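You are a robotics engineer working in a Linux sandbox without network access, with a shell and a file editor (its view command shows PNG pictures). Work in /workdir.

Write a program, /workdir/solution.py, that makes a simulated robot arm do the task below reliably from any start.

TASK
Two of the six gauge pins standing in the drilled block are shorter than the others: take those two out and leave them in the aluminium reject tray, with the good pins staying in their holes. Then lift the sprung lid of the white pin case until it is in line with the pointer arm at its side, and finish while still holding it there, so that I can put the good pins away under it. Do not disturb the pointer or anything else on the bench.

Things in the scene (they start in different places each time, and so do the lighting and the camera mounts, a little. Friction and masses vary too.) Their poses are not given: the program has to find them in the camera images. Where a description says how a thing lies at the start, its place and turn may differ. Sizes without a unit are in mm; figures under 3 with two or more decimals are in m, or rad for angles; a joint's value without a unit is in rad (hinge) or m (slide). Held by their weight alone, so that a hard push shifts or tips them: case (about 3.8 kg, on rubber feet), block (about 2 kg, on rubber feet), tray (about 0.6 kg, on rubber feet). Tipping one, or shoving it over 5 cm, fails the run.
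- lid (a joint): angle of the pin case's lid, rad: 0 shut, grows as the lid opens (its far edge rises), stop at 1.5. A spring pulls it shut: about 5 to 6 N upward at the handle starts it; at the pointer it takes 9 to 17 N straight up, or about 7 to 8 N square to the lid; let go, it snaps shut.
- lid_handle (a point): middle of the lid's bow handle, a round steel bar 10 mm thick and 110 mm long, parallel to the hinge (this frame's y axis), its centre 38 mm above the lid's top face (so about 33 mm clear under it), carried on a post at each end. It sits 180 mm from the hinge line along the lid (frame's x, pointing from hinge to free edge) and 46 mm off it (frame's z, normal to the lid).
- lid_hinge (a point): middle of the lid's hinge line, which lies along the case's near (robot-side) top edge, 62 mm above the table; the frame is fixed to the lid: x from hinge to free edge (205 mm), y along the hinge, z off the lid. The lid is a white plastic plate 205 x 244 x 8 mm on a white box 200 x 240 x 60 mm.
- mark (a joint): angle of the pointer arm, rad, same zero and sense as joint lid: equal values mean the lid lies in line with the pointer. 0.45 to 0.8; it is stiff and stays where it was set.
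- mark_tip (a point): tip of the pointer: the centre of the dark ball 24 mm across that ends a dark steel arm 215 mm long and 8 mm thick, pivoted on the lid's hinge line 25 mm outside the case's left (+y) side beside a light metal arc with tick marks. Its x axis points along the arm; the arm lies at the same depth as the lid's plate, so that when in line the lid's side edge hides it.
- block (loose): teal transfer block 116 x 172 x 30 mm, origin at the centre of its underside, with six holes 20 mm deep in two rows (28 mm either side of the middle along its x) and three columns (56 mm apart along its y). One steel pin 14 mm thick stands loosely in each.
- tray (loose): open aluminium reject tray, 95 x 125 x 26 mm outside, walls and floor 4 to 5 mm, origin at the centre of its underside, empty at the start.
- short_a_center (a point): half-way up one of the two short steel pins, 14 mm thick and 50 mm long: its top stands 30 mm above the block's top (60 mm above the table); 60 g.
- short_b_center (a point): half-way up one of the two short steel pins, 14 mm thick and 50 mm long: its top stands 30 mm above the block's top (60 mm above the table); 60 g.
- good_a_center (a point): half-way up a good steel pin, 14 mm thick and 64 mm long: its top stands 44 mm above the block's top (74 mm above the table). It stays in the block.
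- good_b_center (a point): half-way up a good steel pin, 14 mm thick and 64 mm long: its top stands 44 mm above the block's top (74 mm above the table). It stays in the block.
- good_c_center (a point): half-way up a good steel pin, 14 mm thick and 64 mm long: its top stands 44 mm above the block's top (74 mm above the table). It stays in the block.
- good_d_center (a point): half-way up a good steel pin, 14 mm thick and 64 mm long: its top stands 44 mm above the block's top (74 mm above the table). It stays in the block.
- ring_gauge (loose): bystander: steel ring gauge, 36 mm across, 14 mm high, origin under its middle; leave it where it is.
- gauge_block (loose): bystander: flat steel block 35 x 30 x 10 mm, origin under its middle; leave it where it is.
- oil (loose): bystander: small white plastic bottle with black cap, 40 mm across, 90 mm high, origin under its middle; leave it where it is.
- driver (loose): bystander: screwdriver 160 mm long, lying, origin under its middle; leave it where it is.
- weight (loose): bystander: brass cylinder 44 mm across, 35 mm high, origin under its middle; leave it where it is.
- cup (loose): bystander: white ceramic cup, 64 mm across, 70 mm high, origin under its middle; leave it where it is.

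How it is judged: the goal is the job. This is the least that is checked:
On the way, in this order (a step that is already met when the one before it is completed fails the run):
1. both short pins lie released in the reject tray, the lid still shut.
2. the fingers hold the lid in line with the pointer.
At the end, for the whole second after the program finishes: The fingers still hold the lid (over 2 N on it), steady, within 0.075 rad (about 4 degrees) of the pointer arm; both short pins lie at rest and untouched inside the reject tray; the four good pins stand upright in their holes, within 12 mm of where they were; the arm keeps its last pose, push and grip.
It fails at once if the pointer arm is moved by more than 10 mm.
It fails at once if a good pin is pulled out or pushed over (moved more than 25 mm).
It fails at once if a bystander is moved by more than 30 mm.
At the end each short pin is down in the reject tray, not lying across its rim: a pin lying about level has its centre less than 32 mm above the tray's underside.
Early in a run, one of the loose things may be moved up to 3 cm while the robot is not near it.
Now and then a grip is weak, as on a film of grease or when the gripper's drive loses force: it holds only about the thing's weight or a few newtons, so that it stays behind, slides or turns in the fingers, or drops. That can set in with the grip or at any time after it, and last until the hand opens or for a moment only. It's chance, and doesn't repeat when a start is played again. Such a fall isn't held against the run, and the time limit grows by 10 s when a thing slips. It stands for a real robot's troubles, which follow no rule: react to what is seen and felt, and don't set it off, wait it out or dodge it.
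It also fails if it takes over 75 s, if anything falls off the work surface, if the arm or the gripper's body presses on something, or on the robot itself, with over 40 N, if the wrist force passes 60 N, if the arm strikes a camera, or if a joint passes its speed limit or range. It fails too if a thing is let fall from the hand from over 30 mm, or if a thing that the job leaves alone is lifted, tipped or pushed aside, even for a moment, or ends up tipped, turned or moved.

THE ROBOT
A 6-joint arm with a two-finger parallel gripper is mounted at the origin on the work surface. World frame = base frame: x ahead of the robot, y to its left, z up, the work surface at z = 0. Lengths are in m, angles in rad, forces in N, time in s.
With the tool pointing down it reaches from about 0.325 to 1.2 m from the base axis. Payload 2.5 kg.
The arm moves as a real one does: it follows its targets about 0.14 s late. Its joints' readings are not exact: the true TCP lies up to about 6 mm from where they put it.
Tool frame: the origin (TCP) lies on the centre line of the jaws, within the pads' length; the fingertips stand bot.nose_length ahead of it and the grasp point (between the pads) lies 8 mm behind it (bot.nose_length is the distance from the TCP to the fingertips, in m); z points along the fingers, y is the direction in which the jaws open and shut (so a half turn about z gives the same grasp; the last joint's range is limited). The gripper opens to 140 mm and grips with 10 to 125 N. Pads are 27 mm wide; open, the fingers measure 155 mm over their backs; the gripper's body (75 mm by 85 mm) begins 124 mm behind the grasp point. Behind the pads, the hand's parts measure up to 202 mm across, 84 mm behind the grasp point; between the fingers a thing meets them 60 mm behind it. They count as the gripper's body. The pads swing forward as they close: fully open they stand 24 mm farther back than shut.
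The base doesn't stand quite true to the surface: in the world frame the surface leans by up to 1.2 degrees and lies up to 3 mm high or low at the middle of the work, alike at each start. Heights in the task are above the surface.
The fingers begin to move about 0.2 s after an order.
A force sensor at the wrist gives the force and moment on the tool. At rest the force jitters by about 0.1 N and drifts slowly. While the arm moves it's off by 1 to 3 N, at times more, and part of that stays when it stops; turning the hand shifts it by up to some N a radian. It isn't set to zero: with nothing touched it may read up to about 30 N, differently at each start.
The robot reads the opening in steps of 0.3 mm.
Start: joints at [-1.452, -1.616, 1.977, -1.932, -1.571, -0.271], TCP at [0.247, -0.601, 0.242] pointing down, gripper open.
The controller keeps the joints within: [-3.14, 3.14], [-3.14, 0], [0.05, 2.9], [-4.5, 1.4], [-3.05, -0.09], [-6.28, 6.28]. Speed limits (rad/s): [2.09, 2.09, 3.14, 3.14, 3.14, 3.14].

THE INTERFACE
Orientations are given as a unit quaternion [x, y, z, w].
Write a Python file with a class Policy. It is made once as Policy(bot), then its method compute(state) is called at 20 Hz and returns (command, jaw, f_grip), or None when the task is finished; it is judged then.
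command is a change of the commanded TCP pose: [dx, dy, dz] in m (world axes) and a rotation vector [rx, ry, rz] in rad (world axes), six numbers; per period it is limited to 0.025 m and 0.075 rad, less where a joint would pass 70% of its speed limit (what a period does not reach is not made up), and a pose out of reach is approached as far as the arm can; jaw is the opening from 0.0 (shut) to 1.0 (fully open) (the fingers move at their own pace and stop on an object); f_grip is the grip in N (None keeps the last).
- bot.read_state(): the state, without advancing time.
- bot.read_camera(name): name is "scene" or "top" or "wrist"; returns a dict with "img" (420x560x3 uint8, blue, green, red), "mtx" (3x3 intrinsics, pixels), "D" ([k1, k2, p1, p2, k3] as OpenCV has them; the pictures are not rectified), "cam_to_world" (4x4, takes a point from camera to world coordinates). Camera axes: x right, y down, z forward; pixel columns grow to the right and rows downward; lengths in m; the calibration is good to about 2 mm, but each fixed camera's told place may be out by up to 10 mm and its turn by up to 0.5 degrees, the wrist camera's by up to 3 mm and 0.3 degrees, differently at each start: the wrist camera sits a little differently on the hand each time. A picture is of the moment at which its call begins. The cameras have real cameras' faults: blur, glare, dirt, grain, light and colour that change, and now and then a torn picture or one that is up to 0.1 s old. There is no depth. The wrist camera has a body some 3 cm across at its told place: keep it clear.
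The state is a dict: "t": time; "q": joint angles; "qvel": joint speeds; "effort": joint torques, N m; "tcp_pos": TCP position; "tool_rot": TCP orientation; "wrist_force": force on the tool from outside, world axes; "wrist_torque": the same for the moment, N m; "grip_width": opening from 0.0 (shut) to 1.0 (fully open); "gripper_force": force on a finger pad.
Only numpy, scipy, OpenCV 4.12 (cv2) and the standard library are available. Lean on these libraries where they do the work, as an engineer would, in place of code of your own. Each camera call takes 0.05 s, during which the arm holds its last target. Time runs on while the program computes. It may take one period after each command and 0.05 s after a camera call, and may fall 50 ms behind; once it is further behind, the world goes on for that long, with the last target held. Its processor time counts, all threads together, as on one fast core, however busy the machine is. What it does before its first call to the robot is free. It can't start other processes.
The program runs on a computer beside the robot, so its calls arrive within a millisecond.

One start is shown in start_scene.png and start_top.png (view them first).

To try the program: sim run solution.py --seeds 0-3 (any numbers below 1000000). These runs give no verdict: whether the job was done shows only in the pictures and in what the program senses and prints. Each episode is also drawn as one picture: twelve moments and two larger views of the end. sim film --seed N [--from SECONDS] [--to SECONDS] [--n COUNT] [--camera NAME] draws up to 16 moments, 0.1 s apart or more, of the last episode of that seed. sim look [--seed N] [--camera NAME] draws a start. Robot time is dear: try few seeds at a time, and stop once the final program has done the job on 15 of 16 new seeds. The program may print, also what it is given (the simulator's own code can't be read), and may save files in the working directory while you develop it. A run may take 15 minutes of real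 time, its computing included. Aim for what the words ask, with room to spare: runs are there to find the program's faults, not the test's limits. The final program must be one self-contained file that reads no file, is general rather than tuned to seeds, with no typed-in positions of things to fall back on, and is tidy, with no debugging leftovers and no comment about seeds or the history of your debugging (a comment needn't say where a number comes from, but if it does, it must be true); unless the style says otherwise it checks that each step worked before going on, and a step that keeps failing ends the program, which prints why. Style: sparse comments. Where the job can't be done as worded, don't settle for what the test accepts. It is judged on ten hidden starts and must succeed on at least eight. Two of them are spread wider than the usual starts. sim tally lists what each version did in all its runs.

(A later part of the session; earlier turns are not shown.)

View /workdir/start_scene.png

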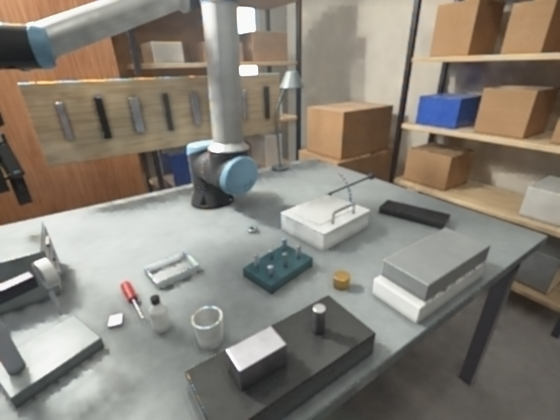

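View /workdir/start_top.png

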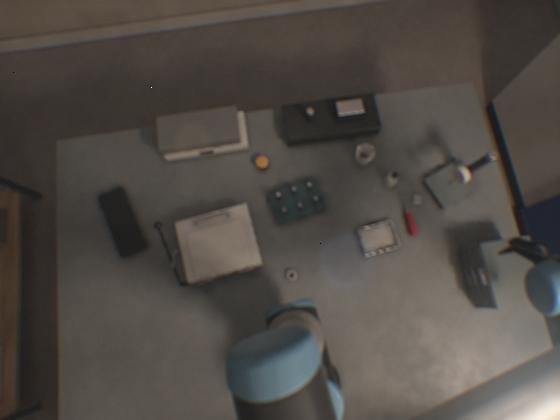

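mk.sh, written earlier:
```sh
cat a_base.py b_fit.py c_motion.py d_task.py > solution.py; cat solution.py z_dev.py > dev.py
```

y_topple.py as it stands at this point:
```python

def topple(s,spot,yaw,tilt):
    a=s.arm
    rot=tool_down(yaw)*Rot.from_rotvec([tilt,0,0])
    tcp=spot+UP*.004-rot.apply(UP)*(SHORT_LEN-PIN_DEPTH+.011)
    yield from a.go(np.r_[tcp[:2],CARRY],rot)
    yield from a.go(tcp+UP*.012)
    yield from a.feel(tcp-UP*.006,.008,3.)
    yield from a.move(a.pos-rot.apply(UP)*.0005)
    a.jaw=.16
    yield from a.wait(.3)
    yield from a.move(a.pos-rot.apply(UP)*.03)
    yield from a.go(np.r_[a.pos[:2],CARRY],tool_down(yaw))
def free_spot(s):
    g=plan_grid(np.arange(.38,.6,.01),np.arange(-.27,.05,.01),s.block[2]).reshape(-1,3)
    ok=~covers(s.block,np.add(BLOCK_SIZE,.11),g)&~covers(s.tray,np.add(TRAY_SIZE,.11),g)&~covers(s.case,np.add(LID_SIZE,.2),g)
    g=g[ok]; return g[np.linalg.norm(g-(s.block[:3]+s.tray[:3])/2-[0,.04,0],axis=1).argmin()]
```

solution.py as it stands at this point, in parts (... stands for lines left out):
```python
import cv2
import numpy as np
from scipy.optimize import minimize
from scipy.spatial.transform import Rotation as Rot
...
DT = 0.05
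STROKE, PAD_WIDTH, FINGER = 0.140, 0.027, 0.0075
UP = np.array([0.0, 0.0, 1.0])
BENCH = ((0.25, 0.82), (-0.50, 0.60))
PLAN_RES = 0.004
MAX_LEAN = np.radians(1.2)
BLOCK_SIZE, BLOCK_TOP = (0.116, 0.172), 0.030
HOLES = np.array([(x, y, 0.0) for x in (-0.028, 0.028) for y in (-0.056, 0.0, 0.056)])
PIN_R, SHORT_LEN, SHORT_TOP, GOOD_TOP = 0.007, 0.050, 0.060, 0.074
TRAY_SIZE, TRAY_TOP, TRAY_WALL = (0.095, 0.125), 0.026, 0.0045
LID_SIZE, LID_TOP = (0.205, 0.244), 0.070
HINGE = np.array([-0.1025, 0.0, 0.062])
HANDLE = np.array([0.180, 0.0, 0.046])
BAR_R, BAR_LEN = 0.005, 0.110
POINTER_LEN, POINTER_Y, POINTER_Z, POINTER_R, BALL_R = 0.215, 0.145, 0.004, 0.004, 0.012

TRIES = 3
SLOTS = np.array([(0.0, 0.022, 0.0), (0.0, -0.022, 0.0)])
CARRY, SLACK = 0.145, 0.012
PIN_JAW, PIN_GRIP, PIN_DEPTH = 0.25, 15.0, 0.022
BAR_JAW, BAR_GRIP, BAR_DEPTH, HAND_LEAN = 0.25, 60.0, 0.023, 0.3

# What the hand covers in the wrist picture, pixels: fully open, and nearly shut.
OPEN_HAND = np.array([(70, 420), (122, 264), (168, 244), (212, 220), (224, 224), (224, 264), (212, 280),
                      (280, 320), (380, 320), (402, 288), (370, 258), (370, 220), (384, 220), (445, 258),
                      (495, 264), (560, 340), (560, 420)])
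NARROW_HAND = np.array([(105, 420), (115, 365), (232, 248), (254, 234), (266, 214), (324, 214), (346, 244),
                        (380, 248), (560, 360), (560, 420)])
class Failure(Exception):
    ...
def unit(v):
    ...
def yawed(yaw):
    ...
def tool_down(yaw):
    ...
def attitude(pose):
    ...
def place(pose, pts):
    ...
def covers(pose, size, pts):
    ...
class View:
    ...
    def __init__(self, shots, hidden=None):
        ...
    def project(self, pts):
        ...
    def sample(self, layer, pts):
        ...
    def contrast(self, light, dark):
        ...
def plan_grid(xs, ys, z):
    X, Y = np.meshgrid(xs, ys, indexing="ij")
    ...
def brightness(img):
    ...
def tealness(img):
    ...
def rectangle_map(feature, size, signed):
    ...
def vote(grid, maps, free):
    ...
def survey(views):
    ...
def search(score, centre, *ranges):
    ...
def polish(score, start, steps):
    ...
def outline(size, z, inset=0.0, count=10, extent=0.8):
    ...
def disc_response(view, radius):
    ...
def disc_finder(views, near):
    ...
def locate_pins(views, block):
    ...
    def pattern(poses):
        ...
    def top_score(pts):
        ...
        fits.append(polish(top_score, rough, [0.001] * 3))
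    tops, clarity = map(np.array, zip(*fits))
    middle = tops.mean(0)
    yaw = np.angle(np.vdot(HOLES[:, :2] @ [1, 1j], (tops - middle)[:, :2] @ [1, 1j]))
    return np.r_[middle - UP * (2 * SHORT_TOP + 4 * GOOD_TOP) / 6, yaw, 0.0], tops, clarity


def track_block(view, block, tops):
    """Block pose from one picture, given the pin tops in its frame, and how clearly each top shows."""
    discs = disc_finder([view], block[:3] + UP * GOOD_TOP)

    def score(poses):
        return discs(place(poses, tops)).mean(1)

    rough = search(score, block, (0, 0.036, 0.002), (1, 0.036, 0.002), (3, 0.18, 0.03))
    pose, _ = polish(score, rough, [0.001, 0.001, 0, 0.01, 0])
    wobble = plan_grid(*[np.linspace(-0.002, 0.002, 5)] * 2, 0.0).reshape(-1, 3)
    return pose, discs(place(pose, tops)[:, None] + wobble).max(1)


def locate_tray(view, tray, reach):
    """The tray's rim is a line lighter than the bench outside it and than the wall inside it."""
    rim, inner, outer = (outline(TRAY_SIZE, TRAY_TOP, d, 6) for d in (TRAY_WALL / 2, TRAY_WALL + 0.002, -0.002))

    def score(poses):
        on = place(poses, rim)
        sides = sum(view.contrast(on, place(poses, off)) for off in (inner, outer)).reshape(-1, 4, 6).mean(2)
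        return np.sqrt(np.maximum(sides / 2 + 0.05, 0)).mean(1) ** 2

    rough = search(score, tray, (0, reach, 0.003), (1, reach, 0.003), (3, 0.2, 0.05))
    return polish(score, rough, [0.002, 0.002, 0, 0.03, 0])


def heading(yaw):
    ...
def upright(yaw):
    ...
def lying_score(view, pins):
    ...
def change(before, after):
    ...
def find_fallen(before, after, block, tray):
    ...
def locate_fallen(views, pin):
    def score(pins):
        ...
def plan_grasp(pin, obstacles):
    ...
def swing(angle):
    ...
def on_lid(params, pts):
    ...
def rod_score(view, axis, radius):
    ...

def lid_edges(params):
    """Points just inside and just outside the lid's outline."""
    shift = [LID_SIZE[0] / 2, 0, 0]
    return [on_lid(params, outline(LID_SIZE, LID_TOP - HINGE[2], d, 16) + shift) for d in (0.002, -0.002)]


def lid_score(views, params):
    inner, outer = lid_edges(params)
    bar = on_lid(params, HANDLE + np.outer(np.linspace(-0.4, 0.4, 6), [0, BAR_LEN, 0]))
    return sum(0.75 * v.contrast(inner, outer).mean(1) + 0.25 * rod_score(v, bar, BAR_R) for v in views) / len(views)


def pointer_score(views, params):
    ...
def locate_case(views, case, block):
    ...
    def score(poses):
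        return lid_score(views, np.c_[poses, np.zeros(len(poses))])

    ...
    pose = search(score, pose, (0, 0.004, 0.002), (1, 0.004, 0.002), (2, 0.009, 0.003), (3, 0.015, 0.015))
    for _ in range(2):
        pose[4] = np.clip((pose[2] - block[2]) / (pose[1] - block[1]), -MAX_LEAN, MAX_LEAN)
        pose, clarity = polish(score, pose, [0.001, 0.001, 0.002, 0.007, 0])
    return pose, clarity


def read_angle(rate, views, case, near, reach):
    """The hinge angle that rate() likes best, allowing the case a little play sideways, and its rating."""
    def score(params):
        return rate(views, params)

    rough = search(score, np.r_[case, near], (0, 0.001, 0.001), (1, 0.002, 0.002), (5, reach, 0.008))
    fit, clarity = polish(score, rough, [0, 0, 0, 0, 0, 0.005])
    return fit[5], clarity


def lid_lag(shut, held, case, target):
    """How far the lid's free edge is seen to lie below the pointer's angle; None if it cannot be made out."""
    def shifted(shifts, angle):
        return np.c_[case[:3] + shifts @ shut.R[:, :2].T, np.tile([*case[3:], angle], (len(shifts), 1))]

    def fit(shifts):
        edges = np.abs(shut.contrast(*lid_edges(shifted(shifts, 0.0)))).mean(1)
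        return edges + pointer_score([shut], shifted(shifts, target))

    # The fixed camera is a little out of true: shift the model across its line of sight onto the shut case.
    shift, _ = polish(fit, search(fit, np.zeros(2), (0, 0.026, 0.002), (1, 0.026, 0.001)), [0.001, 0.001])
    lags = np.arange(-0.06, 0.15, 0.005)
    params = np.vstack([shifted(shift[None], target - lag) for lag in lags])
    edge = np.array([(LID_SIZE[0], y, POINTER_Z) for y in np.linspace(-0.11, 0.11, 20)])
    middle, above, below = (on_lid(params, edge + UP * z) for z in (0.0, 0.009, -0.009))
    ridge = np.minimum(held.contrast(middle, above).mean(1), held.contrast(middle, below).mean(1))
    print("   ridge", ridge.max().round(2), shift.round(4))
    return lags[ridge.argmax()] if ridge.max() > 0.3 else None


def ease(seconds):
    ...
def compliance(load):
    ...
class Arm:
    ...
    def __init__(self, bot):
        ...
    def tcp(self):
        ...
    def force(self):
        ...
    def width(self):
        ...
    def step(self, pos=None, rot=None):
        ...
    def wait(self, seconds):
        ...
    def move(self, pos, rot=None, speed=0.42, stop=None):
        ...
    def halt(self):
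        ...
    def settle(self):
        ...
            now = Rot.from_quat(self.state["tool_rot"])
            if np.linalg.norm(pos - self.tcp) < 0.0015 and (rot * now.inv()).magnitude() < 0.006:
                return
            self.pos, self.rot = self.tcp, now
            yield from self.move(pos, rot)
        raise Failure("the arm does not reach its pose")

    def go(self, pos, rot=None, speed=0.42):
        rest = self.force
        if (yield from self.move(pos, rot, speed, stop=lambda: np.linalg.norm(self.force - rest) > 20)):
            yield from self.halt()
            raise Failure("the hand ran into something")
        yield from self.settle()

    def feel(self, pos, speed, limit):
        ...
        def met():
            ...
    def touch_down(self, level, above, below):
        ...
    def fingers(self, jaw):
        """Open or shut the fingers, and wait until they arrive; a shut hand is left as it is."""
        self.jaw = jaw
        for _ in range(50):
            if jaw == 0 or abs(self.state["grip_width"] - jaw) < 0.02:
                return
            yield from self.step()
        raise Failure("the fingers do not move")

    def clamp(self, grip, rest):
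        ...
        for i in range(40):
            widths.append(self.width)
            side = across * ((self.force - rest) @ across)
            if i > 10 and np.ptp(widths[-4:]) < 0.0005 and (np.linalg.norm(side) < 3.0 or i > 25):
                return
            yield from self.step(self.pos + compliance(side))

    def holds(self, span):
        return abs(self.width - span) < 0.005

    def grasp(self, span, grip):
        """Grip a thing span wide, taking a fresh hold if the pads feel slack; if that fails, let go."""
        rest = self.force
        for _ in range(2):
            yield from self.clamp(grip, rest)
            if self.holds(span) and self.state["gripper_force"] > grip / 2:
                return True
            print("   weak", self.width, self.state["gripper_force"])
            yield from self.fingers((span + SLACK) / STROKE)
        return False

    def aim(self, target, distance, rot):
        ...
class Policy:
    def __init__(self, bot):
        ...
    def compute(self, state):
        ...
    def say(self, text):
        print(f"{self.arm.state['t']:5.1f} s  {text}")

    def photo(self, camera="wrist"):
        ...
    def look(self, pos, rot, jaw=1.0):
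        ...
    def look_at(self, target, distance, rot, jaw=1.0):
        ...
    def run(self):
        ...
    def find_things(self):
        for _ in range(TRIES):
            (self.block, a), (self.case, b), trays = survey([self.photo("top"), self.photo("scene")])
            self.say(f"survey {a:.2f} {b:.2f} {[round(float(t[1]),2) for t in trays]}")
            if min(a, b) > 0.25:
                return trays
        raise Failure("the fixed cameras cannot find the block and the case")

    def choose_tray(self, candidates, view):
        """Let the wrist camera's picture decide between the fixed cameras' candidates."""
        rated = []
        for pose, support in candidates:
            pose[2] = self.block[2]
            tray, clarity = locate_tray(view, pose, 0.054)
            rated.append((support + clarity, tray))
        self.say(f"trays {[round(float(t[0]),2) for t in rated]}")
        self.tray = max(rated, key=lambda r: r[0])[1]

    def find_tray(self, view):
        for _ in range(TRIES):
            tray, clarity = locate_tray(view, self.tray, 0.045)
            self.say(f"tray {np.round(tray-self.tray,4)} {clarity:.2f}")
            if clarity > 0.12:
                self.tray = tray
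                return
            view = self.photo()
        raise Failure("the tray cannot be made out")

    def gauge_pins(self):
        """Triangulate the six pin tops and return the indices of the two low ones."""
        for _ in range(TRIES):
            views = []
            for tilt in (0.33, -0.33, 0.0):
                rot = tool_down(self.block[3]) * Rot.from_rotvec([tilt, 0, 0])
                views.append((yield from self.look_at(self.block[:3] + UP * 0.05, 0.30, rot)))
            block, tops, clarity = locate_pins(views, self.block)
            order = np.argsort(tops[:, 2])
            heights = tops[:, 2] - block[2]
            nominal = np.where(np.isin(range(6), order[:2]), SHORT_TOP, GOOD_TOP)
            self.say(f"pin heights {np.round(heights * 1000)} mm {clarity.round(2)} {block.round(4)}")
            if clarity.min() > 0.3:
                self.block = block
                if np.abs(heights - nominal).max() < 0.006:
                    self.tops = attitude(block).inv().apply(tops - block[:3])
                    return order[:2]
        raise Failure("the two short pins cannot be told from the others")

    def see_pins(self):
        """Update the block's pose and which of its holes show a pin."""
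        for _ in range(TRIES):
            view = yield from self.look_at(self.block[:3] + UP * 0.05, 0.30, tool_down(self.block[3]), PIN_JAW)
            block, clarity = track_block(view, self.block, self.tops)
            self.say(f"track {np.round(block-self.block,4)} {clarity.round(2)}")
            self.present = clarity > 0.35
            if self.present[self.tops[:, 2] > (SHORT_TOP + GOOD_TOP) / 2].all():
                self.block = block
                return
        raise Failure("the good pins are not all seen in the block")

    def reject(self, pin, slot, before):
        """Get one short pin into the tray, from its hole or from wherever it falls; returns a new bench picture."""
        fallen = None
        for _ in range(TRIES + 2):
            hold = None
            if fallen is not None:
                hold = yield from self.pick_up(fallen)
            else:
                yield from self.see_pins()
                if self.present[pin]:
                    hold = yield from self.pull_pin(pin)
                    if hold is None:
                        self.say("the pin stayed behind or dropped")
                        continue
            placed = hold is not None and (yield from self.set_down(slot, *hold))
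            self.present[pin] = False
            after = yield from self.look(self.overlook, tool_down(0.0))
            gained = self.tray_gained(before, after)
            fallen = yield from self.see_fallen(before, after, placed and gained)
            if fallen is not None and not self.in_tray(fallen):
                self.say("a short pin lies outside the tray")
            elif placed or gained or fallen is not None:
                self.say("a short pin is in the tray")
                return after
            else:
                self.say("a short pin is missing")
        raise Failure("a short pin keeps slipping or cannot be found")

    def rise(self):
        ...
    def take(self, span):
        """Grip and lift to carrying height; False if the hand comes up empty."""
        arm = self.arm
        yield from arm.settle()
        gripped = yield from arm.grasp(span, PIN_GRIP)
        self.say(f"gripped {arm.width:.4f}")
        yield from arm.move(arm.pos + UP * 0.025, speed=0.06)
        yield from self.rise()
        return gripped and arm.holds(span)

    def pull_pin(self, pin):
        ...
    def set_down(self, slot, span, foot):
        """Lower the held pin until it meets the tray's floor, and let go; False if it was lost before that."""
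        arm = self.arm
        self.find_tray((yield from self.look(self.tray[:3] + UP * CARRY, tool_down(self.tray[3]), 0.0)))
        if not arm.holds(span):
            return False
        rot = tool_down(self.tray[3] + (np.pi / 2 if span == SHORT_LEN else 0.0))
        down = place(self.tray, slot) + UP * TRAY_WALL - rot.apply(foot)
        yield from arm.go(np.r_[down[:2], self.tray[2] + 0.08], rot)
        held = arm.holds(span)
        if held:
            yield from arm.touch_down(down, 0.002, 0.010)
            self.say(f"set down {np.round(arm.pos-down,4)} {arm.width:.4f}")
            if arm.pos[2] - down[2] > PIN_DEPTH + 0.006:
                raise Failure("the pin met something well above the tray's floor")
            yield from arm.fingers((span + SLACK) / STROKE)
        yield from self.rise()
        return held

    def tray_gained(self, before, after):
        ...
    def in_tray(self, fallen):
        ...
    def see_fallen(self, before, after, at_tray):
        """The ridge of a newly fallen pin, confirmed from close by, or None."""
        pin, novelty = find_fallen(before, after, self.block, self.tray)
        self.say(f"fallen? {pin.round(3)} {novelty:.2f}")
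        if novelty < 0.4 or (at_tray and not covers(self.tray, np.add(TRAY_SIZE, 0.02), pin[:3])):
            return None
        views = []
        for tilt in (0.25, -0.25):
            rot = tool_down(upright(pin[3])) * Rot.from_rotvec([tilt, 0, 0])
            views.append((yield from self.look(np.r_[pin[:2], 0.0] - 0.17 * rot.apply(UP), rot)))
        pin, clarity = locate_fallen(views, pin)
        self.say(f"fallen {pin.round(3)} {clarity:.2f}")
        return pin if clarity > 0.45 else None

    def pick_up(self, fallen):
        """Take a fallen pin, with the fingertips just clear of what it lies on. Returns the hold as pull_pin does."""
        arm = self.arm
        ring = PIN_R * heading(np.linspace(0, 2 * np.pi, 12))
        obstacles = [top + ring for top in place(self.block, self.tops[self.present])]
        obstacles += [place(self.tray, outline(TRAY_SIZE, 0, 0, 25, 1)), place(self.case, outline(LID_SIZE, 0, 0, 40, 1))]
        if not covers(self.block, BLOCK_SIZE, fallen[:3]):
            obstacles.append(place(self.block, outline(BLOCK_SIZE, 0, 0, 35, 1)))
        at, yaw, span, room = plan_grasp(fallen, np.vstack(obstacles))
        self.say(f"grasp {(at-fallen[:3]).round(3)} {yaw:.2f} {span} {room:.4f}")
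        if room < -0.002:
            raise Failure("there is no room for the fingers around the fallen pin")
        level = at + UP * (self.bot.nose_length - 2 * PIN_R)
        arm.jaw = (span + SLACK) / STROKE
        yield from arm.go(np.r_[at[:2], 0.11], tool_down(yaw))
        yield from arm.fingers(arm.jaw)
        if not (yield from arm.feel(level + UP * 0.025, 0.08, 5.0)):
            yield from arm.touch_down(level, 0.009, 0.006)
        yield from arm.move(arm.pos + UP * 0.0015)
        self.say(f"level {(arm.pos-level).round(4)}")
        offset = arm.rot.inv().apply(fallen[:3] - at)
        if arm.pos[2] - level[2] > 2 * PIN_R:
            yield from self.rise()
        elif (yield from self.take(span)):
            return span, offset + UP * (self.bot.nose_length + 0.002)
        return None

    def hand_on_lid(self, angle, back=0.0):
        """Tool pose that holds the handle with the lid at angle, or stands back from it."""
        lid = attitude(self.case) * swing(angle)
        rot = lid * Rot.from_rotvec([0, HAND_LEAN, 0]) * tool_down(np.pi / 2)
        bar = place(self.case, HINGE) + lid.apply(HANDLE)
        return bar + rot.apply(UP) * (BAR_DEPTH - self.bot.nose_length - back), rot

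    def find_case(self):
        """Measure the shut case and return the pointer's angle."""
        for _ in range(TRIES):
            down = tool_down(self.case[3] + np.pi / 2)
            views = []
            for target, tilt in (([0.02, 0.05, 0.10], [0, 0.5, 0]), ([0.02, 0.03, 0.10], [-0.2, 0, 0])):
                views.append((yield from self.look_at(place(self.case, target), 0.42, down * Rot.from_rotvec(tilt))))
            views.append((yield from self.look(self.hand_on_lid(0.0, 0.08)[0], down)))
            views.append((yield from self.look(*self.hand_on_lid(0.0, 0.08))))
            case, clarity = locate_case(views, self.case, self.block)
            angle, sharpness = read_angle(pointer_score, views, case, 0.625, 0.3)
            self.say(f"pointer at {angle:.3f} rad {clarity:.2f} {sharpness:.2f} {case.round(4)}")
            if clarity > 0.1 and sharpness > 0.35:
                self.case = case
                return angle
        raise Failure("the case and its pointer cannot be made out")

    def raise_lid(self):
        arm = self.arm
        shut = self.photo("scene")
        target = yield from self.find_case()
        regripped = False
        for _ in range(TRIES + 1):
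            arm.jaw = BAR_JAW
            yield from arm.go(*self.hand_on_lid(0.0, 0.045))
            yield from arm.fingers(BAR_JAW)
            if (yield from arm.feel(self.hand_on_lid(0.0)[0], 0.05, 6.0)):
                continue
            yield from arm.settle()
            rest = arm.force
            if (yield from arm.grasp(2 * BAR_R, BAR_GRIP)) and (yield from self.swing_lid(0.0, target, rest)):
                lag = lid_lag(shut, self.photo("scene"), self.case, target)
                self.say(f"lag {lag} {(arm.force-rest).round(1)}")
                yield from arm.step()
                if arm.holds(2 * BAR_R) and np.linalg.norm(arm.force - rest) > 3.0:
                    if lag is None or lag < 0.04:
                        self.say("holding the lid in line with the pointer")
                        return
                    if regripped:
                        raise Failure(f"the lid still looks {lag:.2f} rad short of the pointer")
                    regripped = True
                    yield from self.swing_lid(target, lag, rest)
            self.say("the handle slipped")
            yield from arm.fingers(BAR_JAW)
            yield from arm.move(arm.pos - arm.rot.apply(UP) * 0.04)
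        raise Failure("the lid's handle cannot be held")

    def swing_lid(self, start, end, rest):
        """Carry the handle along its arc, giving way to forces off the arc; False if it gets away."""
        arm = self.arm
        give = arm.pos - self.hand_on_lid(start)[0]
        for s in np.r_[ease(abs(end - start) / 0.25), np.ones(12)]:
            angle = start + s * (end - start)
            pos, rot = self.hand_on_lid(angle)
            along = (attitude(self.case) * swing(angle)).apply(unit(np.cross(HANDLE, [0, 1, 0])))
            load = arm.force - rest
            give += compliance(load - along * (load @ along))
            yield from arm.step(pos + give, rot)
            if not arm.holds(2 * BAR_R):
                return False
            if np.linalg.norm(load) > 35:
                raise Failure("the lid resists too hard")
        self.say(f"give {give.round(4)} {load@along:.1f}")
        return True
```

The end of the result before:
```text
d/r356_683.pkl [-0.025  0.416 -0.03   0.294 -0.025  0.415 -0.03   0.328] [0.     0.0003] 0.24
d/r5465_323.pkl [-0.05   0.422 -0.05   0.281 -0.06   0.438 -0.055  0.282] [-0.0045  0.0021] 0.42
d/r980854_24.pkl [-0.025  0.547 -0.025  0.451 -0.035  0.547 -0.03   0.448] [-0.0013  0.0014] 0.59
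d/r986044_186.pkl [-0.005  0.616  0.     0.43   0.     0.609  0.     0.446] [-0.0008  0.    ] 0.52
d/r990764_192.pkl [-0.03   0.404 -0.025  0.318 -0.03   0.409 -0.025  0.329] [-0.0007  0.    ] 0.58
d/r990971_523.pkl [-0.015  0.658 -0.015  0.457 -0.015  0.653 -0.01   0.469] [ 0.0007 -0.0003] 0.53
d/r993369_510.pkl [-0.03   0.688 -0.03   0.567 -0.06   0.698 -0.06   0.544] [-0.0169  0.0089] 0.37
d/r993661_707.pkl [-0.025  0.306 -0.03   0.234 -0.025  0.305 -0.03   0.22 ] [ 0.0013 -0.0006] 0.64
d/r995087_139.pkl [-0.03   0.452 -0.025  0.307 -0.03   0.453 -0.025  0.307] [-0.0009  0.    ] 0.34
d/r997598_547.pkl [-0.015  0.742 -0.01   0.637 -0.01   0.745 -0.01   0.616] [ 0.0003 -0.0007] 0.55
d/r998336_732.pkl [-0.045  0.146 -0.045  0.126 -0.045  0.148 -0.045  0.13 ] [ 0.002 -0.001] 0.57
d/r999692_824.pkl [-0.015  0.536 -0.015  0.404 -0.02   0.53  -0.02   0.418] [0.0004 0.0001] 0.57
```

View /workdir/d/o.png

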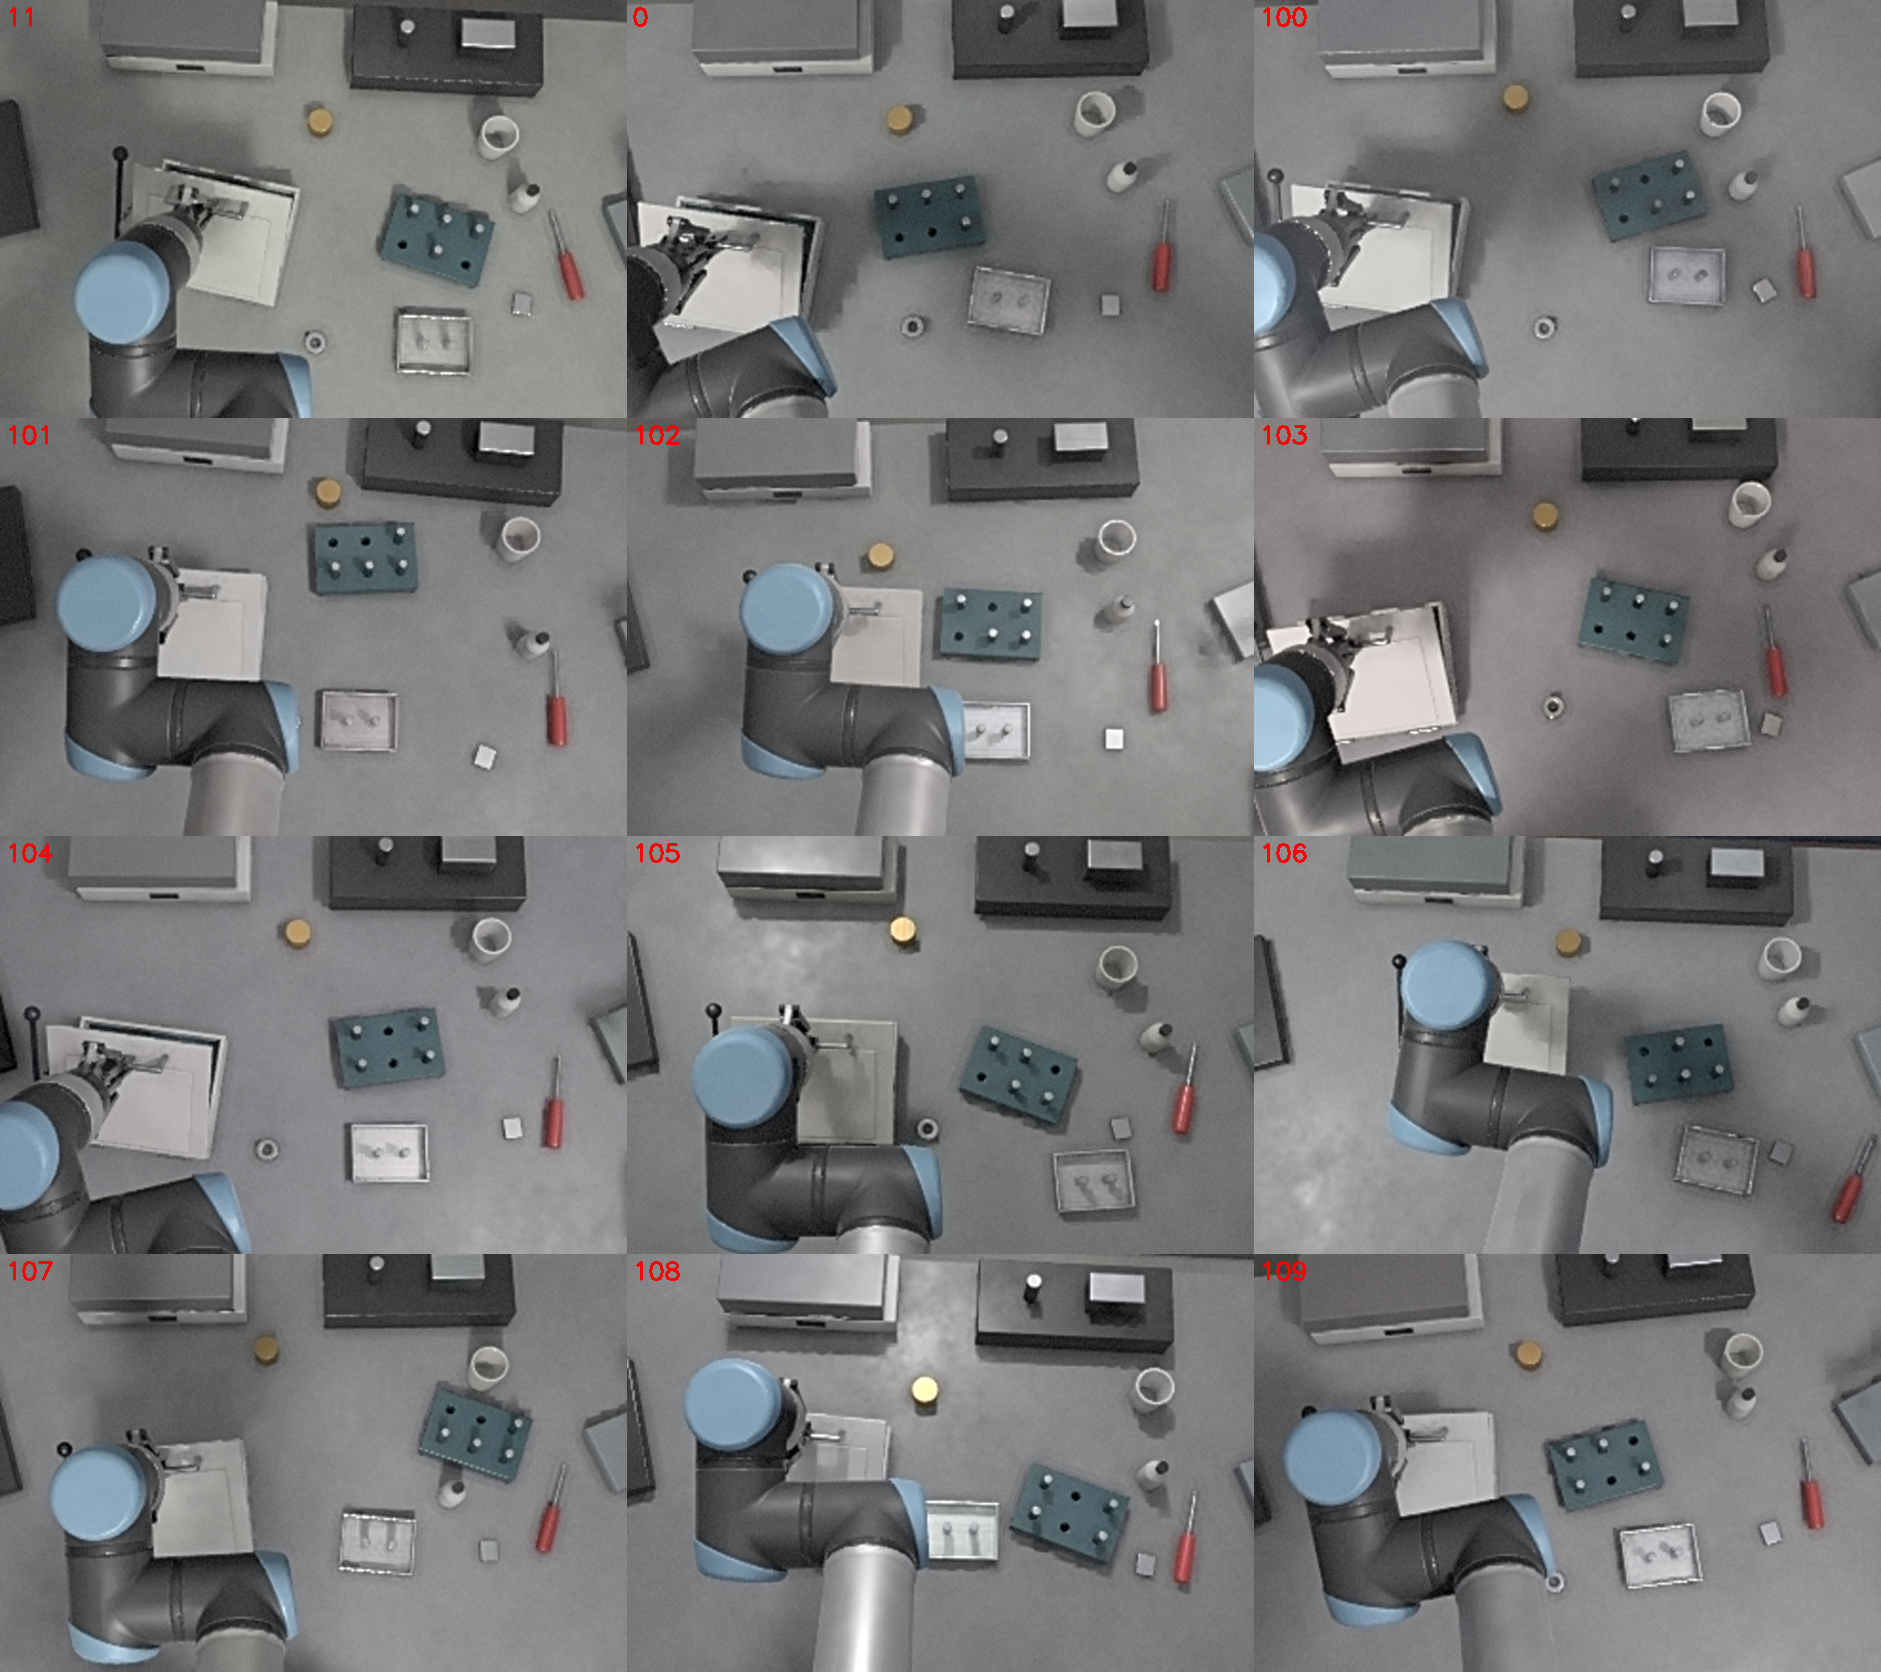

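```bash
cd /workdir; python3 - <<'E'
import re
s=open('a_base.py').read()
s='''"""Reject the two short gauge pins into the tray, then hold the case's lid in line with its pointer."""
from itertools import combinations

'''+s
s=s.replace("CARRY, SLACK = 0.145","CARRY, SLACK = 0.155").replace("PIN_DEPTH = 0.25,","PIN_DEPTH = 0.22,")
open('a_base.py','w').write(s)

s=open('b_fit.py').read()
s=re.sub(r'    print\("   ridge.*\n','',s)
s=s.replace('''def track_block''','''def shortest_pair(heights):
    """Indices of the two short pins, or None unless one choice explains the heights clearly best."""
    y, misfit = HOLES[:, 1], {}
    for pair in combinations(range(6), 2):
        error = heights - np.where(np.isin(range(6), pair), SHORT_TOP, GOOD_TOP)
        misfit[pair] = np.std(error - y * np.clip(error @ y / (y @ y), -0.05, 0.05))
    best, second = sorted(misfit, key=misfit.get)[:2]
    return best if misfit[best] < min(0.004, 0.65 * misfit[second]) else None


def track_block''')
s=s.replace("np.linspace(-0.11, 0.11, 20)","np.linspace(0.0, 0.11, 20)")
s=s.replace('''def read_angle(rate, views, case, near, reach):
    """The hinge angle that rate() likes best, allowing the case a little play sideways, and its rating."""
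    def score(params):
        return rate(views, params)

    rough = search(score, np.r_[case, near], (0, 0.001, 0.001), (1, 0.002, 0.002), (5, reach, 0.008))''','''def read_pointer(views, case):
    """The pointer's angle, allowing the case a little play sideways, and how clearly it was seen."""
    def score(params):
        return pointer_score(views, params)

    rough = search(score, np.r_[case, 0.625], (0, 0.001, 0.001), (1, 0.002, 0.002), (5, 0.3, 0.008))''')
s=s.replace('''def lid_score(views, params):
    inner''','''def case_score(views, poses):
    params = np.c_[poses, np.zeros(len(poses))]
    inner''').replace("return lid_score(views, np.c_[poses, np.zeros(len(poses))])","return case_score(views, poses)")
s=s.replace("def locate_tray(view, tray, reach)","def locate_tray(view, tray, reach=0.045)")
open('b_fit.py','w').write(s)

s=open('c_motion.py').read()
s=re.sub(r' *print\("   weak.*\n','',s)
s=s.replace("return abs(self.width - span) < 0.005","return -0.006 < self.width - span < 0.005")
s=s.replace('''    def holds(self''','''    def firm(self):
        return self.state["gripper_force"] > self.grip / 2

    def holds(self''').replace('''self.state["gripper_force"] > grip / 2:''','self.firm():')
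s=s.replace('''"""Open or shut the fingers, and wait until they arrive; a shut hand is left as it is."""''','''"""Set the opening and, unless the hand is to stay shut, wait until the fingers arrive."""''')
s=s.replace("def go(self, pos, rot=None, speed=0.42):","def go(self, pos, rot):").replace("self.move(pos, rot, speed, stop","self.move(pos, rot, stop")
open('c_motion.py','w').write(s)
E
cat > d_task.py <<'E'


class Policy:
    def __init__(self, bot):
        self.bot = bot
        self.arm = Arm(bot)
        self.block = self.case = self.tray = None
        self.tops = self.present = self.overlook = None
        self.script = self.run()

    def compute(self, state):
        self.arm.state = state
        try:
            return next(self.script, None)
        except Failure as why:
            self.say(f"stopped: {why}")
            return None

    def run(self):
        trays = self.find_things()
        bench = yield from self.look(np.array([0.42, self.block[1], 0.28]), tool_down(0.0))
        shorts = yield from self.gauge_pins()
        self.choose_tray(trays, bench)
        self.overlook = np.array([min(self.block[0], self.tray[0]) + 0.03, (self.block[1] + self.tray[1]) / 2, 0.24])
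        bench = yield from self.look(self.overlook, tool_down(0.0))
        self.find_tray(bench)
        for pin, slot in zip(shorts, SLOTS):
            bench = yield from self.reject(pin, slot, bench)
        yield from self.raise_lid()

    def say(self, text):
        print(f"{self.arm.state['t']:5.1f} s  {text}")

    def photo(self, camera="wrist"):
        hand = OPEN_HAND if self.arm.width > STROKE / 2 else NARROW_HAND
        return View([self.bot.read_camera(camera) for _ in range(3)], hand if camera == "wrist" else None)

    def look(self, pos, rot, jaw=1.0):
        yield from self.arm.go(pos, rot, jaw)
        return self.photo()

    def look_at(self, target, distance, rot, jaw=1.0):
        return (yield from self.look(self.arm.aim(target, distance, rot), rot, jaw))

    def find_things(self):
        for _ in range(TRIES):
            (self.block, a), (self.case, b), trays = survey([self.photo("top"), self.photo("scene")])
            if min(a, b) > 0.25:
                return trays
        raise Failure("the fixed cameras cannot find the block and the case")

    def choose_tray(self, candidates, view):
        """Let the wrist camera's picture decide between the fixed cameras' candidates."""
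        rated = []
        for pose, support in candidates:
            pose[2] = self.block[2]
            tray, clarity = locate_tray(view, pose, 0.054)
            rated.append((support + clarity, tray))
        self.tray = max(rated, key=lambda r: r[0])[1]

    def find_tray(self, view):
        for _ in range(TRIES):
            tray, clarity = locate_tray(view, self.tray)
            if clarity > 0.12:
                self.tray = tray
                return
            view = self.photo()
        raise Failure("the tray cannot be made out")

    def gauge_pins(self):
        """Triangulate the six pin tops and return the indices of the two low ones."""
        for _ in range(TRIES):
            views = []
            for tilt in (0.33, -0.33, 0.0):
                rot = tool_down(self.block[3]) * Rot.from_rotvec([tilt, 0, 0])
                views.append((yield from self.look_at(self.block[:3] + UP * 0.05, 0.30, rot)))
            block, tops, clarity = locate_pins(views, self.block)
            if np.median(clarity) > 0.3:
                self.block = block
                self.tops = attitude(block).inv().apply(tops - block[:3])
                self.say(f"pin heights {np.round(self.tops[:, 2] * 1000)} mm")
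                shorts = shortest_pair(self.tops[:, 2])
                if shorts and clarity.min() > 0.3:
                    return shorts
        raise Failure("the two short pins cannot be told from the others")

    def see_pins(self):
        """Update the block's pose and which of its holes show a pin."""
        good = np.argsort(self.tops[:, 2])[2:]
        for _ in range(TRIES):
            view = yield from self.look_at(self.block[:3] + UP * 0.05, 0.30, tool_down(self.block[3]), PIN_JAW)
            block, clarity = track_block(view, self.block, self.tops)
            self.present = clarity > 0.35
            if self.present[good].all():
                self.block = block
                return
        raise Failure("the good pins are not all seen in the block")

    def reject(self, pin, slot, before):
        """Get one short pin into the tray, from its hole or from wherever it falls; returns a new bench picture."""
        fallen = None
        for _ in range(TRIES + 2):
            hold = None
            if fallen is not None:
                hold = yield from self.pick_up(fallen)
            else:
                yield from self.see_pins()
                if self.present[pin]:
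                    hold = yield from self.pull_pin(pin)
                    if hold is None:
                        self.say("the pin stayed behind or dropped")
                        continue
            placed = hold is not None and (yield from self.set_down(slot, *hold))
            self.present[pin] = False
            after = yield from self.look(self.overlook, tool_down(0.0))
            gained = self.tray_gained(before, after)
            fallen = yield from self.see_fallen(before, after, placed and gained)
            if fallen is not None and not self.in_tray(fallen):
                self.say("a short pin lies outside the tray")
            elif placed or gained or fallen is not None:
                self.say("a short pin is in the tray")
                return after
            else:
                self.say("a short pin is missing")
        raise Failure("a short pin keeps slipping or cannot be found")

    def rise(self):
        yield from self.arm.move(np.r_[self.arm.pos[:2], self.block[2] + CARRY], speed=0.3)

    def take(self, span):
        """Grip and lift to carrying height; False if the hand comes up empty."""
        arm = self.arm
        yield from arm.settle()
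        gripped = yield from arm.grasp(span, PIN_GRIP)
        yield from arm.move(arm.pos + UP * 0.025, speed=0.06)
        yield from self.rise()
        return gripped and arm.holds(span)

    def pull_pin(self, pin):
        """Draw a pin from its hole. Returns the span gripped and the pin's foot in the tool frame, or None."""
        arm = self.arm
        top = place(self.block, self.tops[pin])
        grasp = np.r_[top[:2], self.block[2] + SHORT_TOP - PIN_DEPTH + self.bot.nose_length]
        yield from arm.go(grasp + UP * 0.055, tool_down(self.block[3]), PIN_JAW)
        if (yield from arm.feel(grasp, 0.06, 6.0)):
            yield from self.rise()
        elif (yield from self.take(2 * PIN_R)):
            return 2 * PIN_R, UP * (SHORT_LEN - PIN_DEPTH + self.bot.nose_length)
        return None

    def set_down(self, slot, span, foot):
        """Lower the held pin until it meets the tray's floor, and let go; False if it was lost on the way there."""
        arm = self.arm
        self.find_tray((yield from self.look(self.tray[:3] + UP * CARRY, tool_down(self.tray[3]), 0.0)))
        if not arm.holds(span):
            return False
        rot = tool_down(self.tray[3] + (np.pi / 2 if span == SHORT_LEN else 0.0))
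        down = place(self.tray, slot) + UP * TRAY_WALL - rot.apply(foot)
        yield from arm.go(np.r_[down[:2], self.tray[2] + 0.08], rot, 0.0)
        held = arm.holds(span)
        if held:
            yield from arm.touch_down(down, 0.004, 0.010)
            if arm.pos[2] - down[2] > PIN_DEPTH + 0.006:
                raise Failure("the pin met something well above the tray's floor")
            yield from arm.fingers((span + SLACK) / STROKE)
        yield from self.rise()
        return held

    def tray_gained(self, before, after):
        floor = plan_grid(np.linspace(-0.035, 0.035, 15), np.linspace(-0.05, 0.05, 21), 0.015)
        return np.percentile(after.sample(change(before, after), place(self.tray, floor)), 97) > 0.1

    def in_tray(self, fallen):
        inside = covers(self.tray, np.subtract(TRAY_SIZE, 2 * TRAY_WALL + PIN_R), fallen[:3])
        return inside and fallen[2] - self.tray[2] < TRAY_TOP + PIN_R

    def see_fallen(self, before, after, only_at_tray):
        """The ridge of a newly fallen pin, confirmed from close by, or None."""
        pin, novelty = find_fallen(before, after, self.block, self.tray)
        if novelty < 0.4 or (only_at_tray and not covers(self.tray, np.add(TRAY_SIZE, 0.02), pin[:3])):
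            return None
        views = []
        for tilt in (0.25, -0.25):
            rot = tool_down(upright(pin[3])) * Rot.from_rotvec([tilt, 0, 0])
            views.append((yield from self.look(np.r_[pin[:2], 0.0] - 0.17 * rot.apply(UP), rot)))
        pin, clarity = locate_fallen(views, pin)
        return pin if clarity > 0.45 else None

    def pick_up(self, fallen):
        """Take a fallen pin, with the fingertips just clear of what it lies on. Returns as pull_pin does."""
        arm = self.arm
        ring = PIN_R * heading(np.linspace(0, 2 * np.pi, 12))
        obstacles = [top + ring for top in place(self.block, self.tops[self.present])]
        boxes = [(self.tray, TRAY_SIZE), (self.case, LID_SIZE)]
        if not covers(self.block, BLOCK_SIZE, fallen[:3]):
            boxes.append((self.block, BLOCK_SIZE))
        obstacles += [place(pose, outline(size, 0.0, count=40, extent=1.0)) for pose, size in boxes]
        at, yaw, span, room = plan_grasp(fallen, np.vstack(obstacles))
        if room < -0.002:
            raise Failure("there is no room for the fingers around the fallen pin")
        level = at + UP * (self.bot.nose_length - 2 * PIN_R)
        yield from arm.go(np.r_[at[:2], 0.12], tool_down(yaw), (span + SLACK) / STROKE)
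        if not (yield from arm.feel(level + UP * 0.025, 0.08, 5.0)):
            yield from arm.touch_down(level, 0.009, 0.006)
        yield from arm.move(arm.pos + UP * 0.0015)
        if arm.pos[2] - level[2] > 2 * PIN_R:
            yield from self.rise()
        elif (yield from self.take(span)):
            return span, arm.rot.inv().apply(fallen[:3] - at) + UP * (self.bot.nose_length + 0.002)
        return None

    def hand_on_lid(self, angle, back=0.0):
        """Tool pose that holds the handle with the lid at angle, or stands back from it."""
        lid = attitude(self.case) * swing(angle)
        # The hand turns with the lid; it starts leaning outward so that the wrist ends clear of the base.
        rot = lid * Rot.from_rotvec([0, HAND_LEAN, 0]) * tool_down(np.pi / 2)
        bar = place(self.case, HINGE) + lid.apply(HANDLE)
        return bar + rot.apply(UP) * (BAR_DEPTH - self.bot.nose_length - back), rot

    def find_case(self):
        """Measure the shut case and return the pointer's angle."""
        for _ in range(TRIES):
            down = tool_down(self.case[3] + np.pi / 2)
            views = []
            for target, tilt in (([0.02, 0.05, 0.10], [0, 0.5, 0]), ([0.02, 0.03, 0.10], [-0.2, 0, 0])):
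                views.append((yield from self.look_at(place(self.case, target), 0.42, down * Rot.from_rotvec(tilt))))
            pos, leaning = self.hand_on_lid(0.0, 0.08)
            for rot in (down, leaning):
                views.append((yield from self.look(pos, rot)))
            case, clarity = locate_case(views, self.case, self.block)
            angle, sharpness = read_pointer(views, case)
            if clarity > 0.1 and sharpness > 0.35:
                self.case = case
                self.say(f"the pointer stands at {angle:.2f} rad")
                return angle
        raise Failure("the case and its pointer cannot be made out")

    def raise_lid(self):
        arm = self.arm
        shut = self.photo("scene")
        target = yield from self.find_case()
        doubted = False
        for _ in range(TRIES + 1):
            yield from arm.go(*self.hand_on_lid(0.0, 0.045), BAR_JAW)
            if (yield from arm.feel(self.hand_on_lid(0.0)[0], 0.05, 6.0)):
                continue
            yield from arm.settle()
            rest = arm.force
            if (yield from arm.grasp(2 * BAR_R, BAR_GRIP)) and (yield from self.swing_lid(0.0, target, rest)):
                lag = lid_lag(shut, self.photo("scene"), self.case, target)
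                yield from arm.step()
                if arm.holds(2 * BAR_R) and np.linalg.norm(arm.force - rest) > 3.0:
                    low = lag is not None and lag > 0.03
                    if arm.firm() and not low:
                        self.say("holding the lid at the pointer" + (", by feel alone" if lag is None else ""))
                        return
                    if low and doubted:
                        raise Failure(f"the lid still looks {lag:.2f} rad short of the pointer")
                    doubted |= low
                    yield from self.swing_lid(target, lag if low else 0.01, rest)
            self.say("the handle slipped")
            yield from arm.fingers(BAR_JAW)
            yield from arm.move(arm.pos - arm.rot.apply(UP) * 0.04)
        raise Failure("the lid's handle cannot be held")

    def swing_lid(self, start, end, rest):
        """Carry the handle along its arc, giving way to forces off the arc; False if it gets away."""
        arm = self.arm
        give = arm.pos - self.hand_on_lid(start)[0]
        for s in np.r_[ease(abs(end - start) / 0.25), np.ones(12)]:
            angle = start + s * (end - start)
            pos, rot = self.hand_on_lid(angle)
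            along = (attitude(self.case) * swing(angle)).apply(unit(np.cross(HANDLE, [0, 1, 0])))
            load = arm.force - rest
            if np.linalg.norm(load) > 35:
                raise Failure("the lid resists too hard")
            give += compliance(load - along * (load @ along))
            yield from arm.step(pos + give, rot)
            if not arm.holds(2 * BAR_R):
                return False
        return True
E
python3 - <<'E'
s=open('c_motion.py').read()
s=s.replace('''    def go(self, pos, rot):
        rest = self.force
''','''    def go(self, pos, rot, jaw):
        """Travel through free space, and come to rest with the fingers at jaw."""
        self.jaw, rest = jaw, self.force
''').replace('''            raise Failure("the hand ran into something")
        yield from self.settle()
''','''            raise Failure("the hand ran into something")
        yield from self.settle()
        yield from self.fingers(jaw)
''')
open('c_motion.py','w').write(s)
s=open('y_topple.py').read()
s=s.replace("CARRY],rot)","CARRY],rot,0)").replace("a.go(tcp+UP*.012)","a.go(tcp+UP*.012,rot,0)").replace("tool_down(yaw))\n","tool_down(yaw),.16)\n")
open('y_topple.py','w').write(s)
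E
cat > y_lid.py <<'E'

_Q=Policy; _lag=lid_lag; N=[0]
def lid_lag(*a):
    N[0]+=1; r=_lag(*a); print('lag',r)
    return r
class Policy(_Q):
    n=0
    def swing_lid(s,start,end,rest):
        s.n+=1
        mode=int(abs(s.block[0])*1e3)%2
        if s.n==1:
            s.say('INJECT lid %d'%mode)
            if mode==0:
                for i,c in enumerate(super().swing_lid(start,end,rest)):
                    yield (c[0],.15,c[2]) if 40<=i<44 else c
                return s.arm.holds(.01)
            return (yield from super().swing_lid(start,end-.08,rest)) and setattr(s,'short',end-.08) is None
        if s.n==2 and hasattr(s,'short'): start,end=s.short,.01
        return (yield from super().swing_lid(start,end,rest))
E
sh mk.sh; python3 -m pyflakes solution.py 2>&1 | head; awk 'length>120' solution.py; wc -l solution.py
cat dev.py y_lid.py > inj.py; mkdir d/r4; mv d/r*.pkl d/r4; sim run inj.py --seeds 102,105,101
```

```text
867 solution.py
seed 102: ran (53.74 s, 1.74 s of it while the program computed)
  peaks (forces smoothed over 0.04 s; joint_speed as a share of its limit): {'wrist_N': 19.73, 'joint_speed': 0.45}
  printed:
      6.5 s  pin heights [73. 74. 62. 73. 59. 75.] mm
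     20.7 s  a short pin is in the tray
     33.3 s  a short pin is in the tray
     39.1 s  the pointer stands at 0.55 rad
     42.7 s  INJECT lid 0
     44.9 s  the handle slipped
    lag -0.01500000000000002
     52.4 s  holding the lid at the pointer
    log r997598_312
seed 105: ran (58.49 s, 1.64 s of it while the program computed)
  peaks (forces smoothed over 0.04 s; joint_speed as a share of its limit): {'wrist_N': 16.38, 'joint_speed': 0.56}
  printed:
      6.3 s  pin heights [73. 75. 60. 57. 75. 76.] mm
     21.2 s  a short pin is in the tray
     34.1 s  a short pin is in the tray
     40.0 s  the pointer stands at 0.62 rad
     43.5 s  INJECT lid 1
    lag 0.08499999999999994
     49.8 s  the handle slipped
    lag -0.005000000000000025
     57.2 s  holding the lid at the pointer
    log r986044_425
seed 101: ran (58.53 s, 1.93 s of it while the program computed)
  peaks (forces smoothed over 0.04 s; joint_speed as a share of its limit): {'wrist_N': 9.82, 'joint_speed': 0.49}
  printed:
      7.0 s  pin heights [72. 75. 75. 73. 60. 61.] mm
     21.7 s  a short pin is in the tray
     35.1 s  a short pin is in the tray
     41.1 s  the pointer stands at 0.58 rad
     44.3 s  INJECT lid 1
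    lag 0.05999999999999994
     50.4 s  the handle slipped
    lag -0.025000000000000015
     57.2 s  holding the lid at the pointer
    log r999692_512
seed 101 drawn, picture: /workdir/pics/film_90_101.png
seed 102 drawn, picture: /workdir/pics/film_90_102.png
seed 105 drawn, picture: /workdir/pics/film_90_105.png
3 run
```

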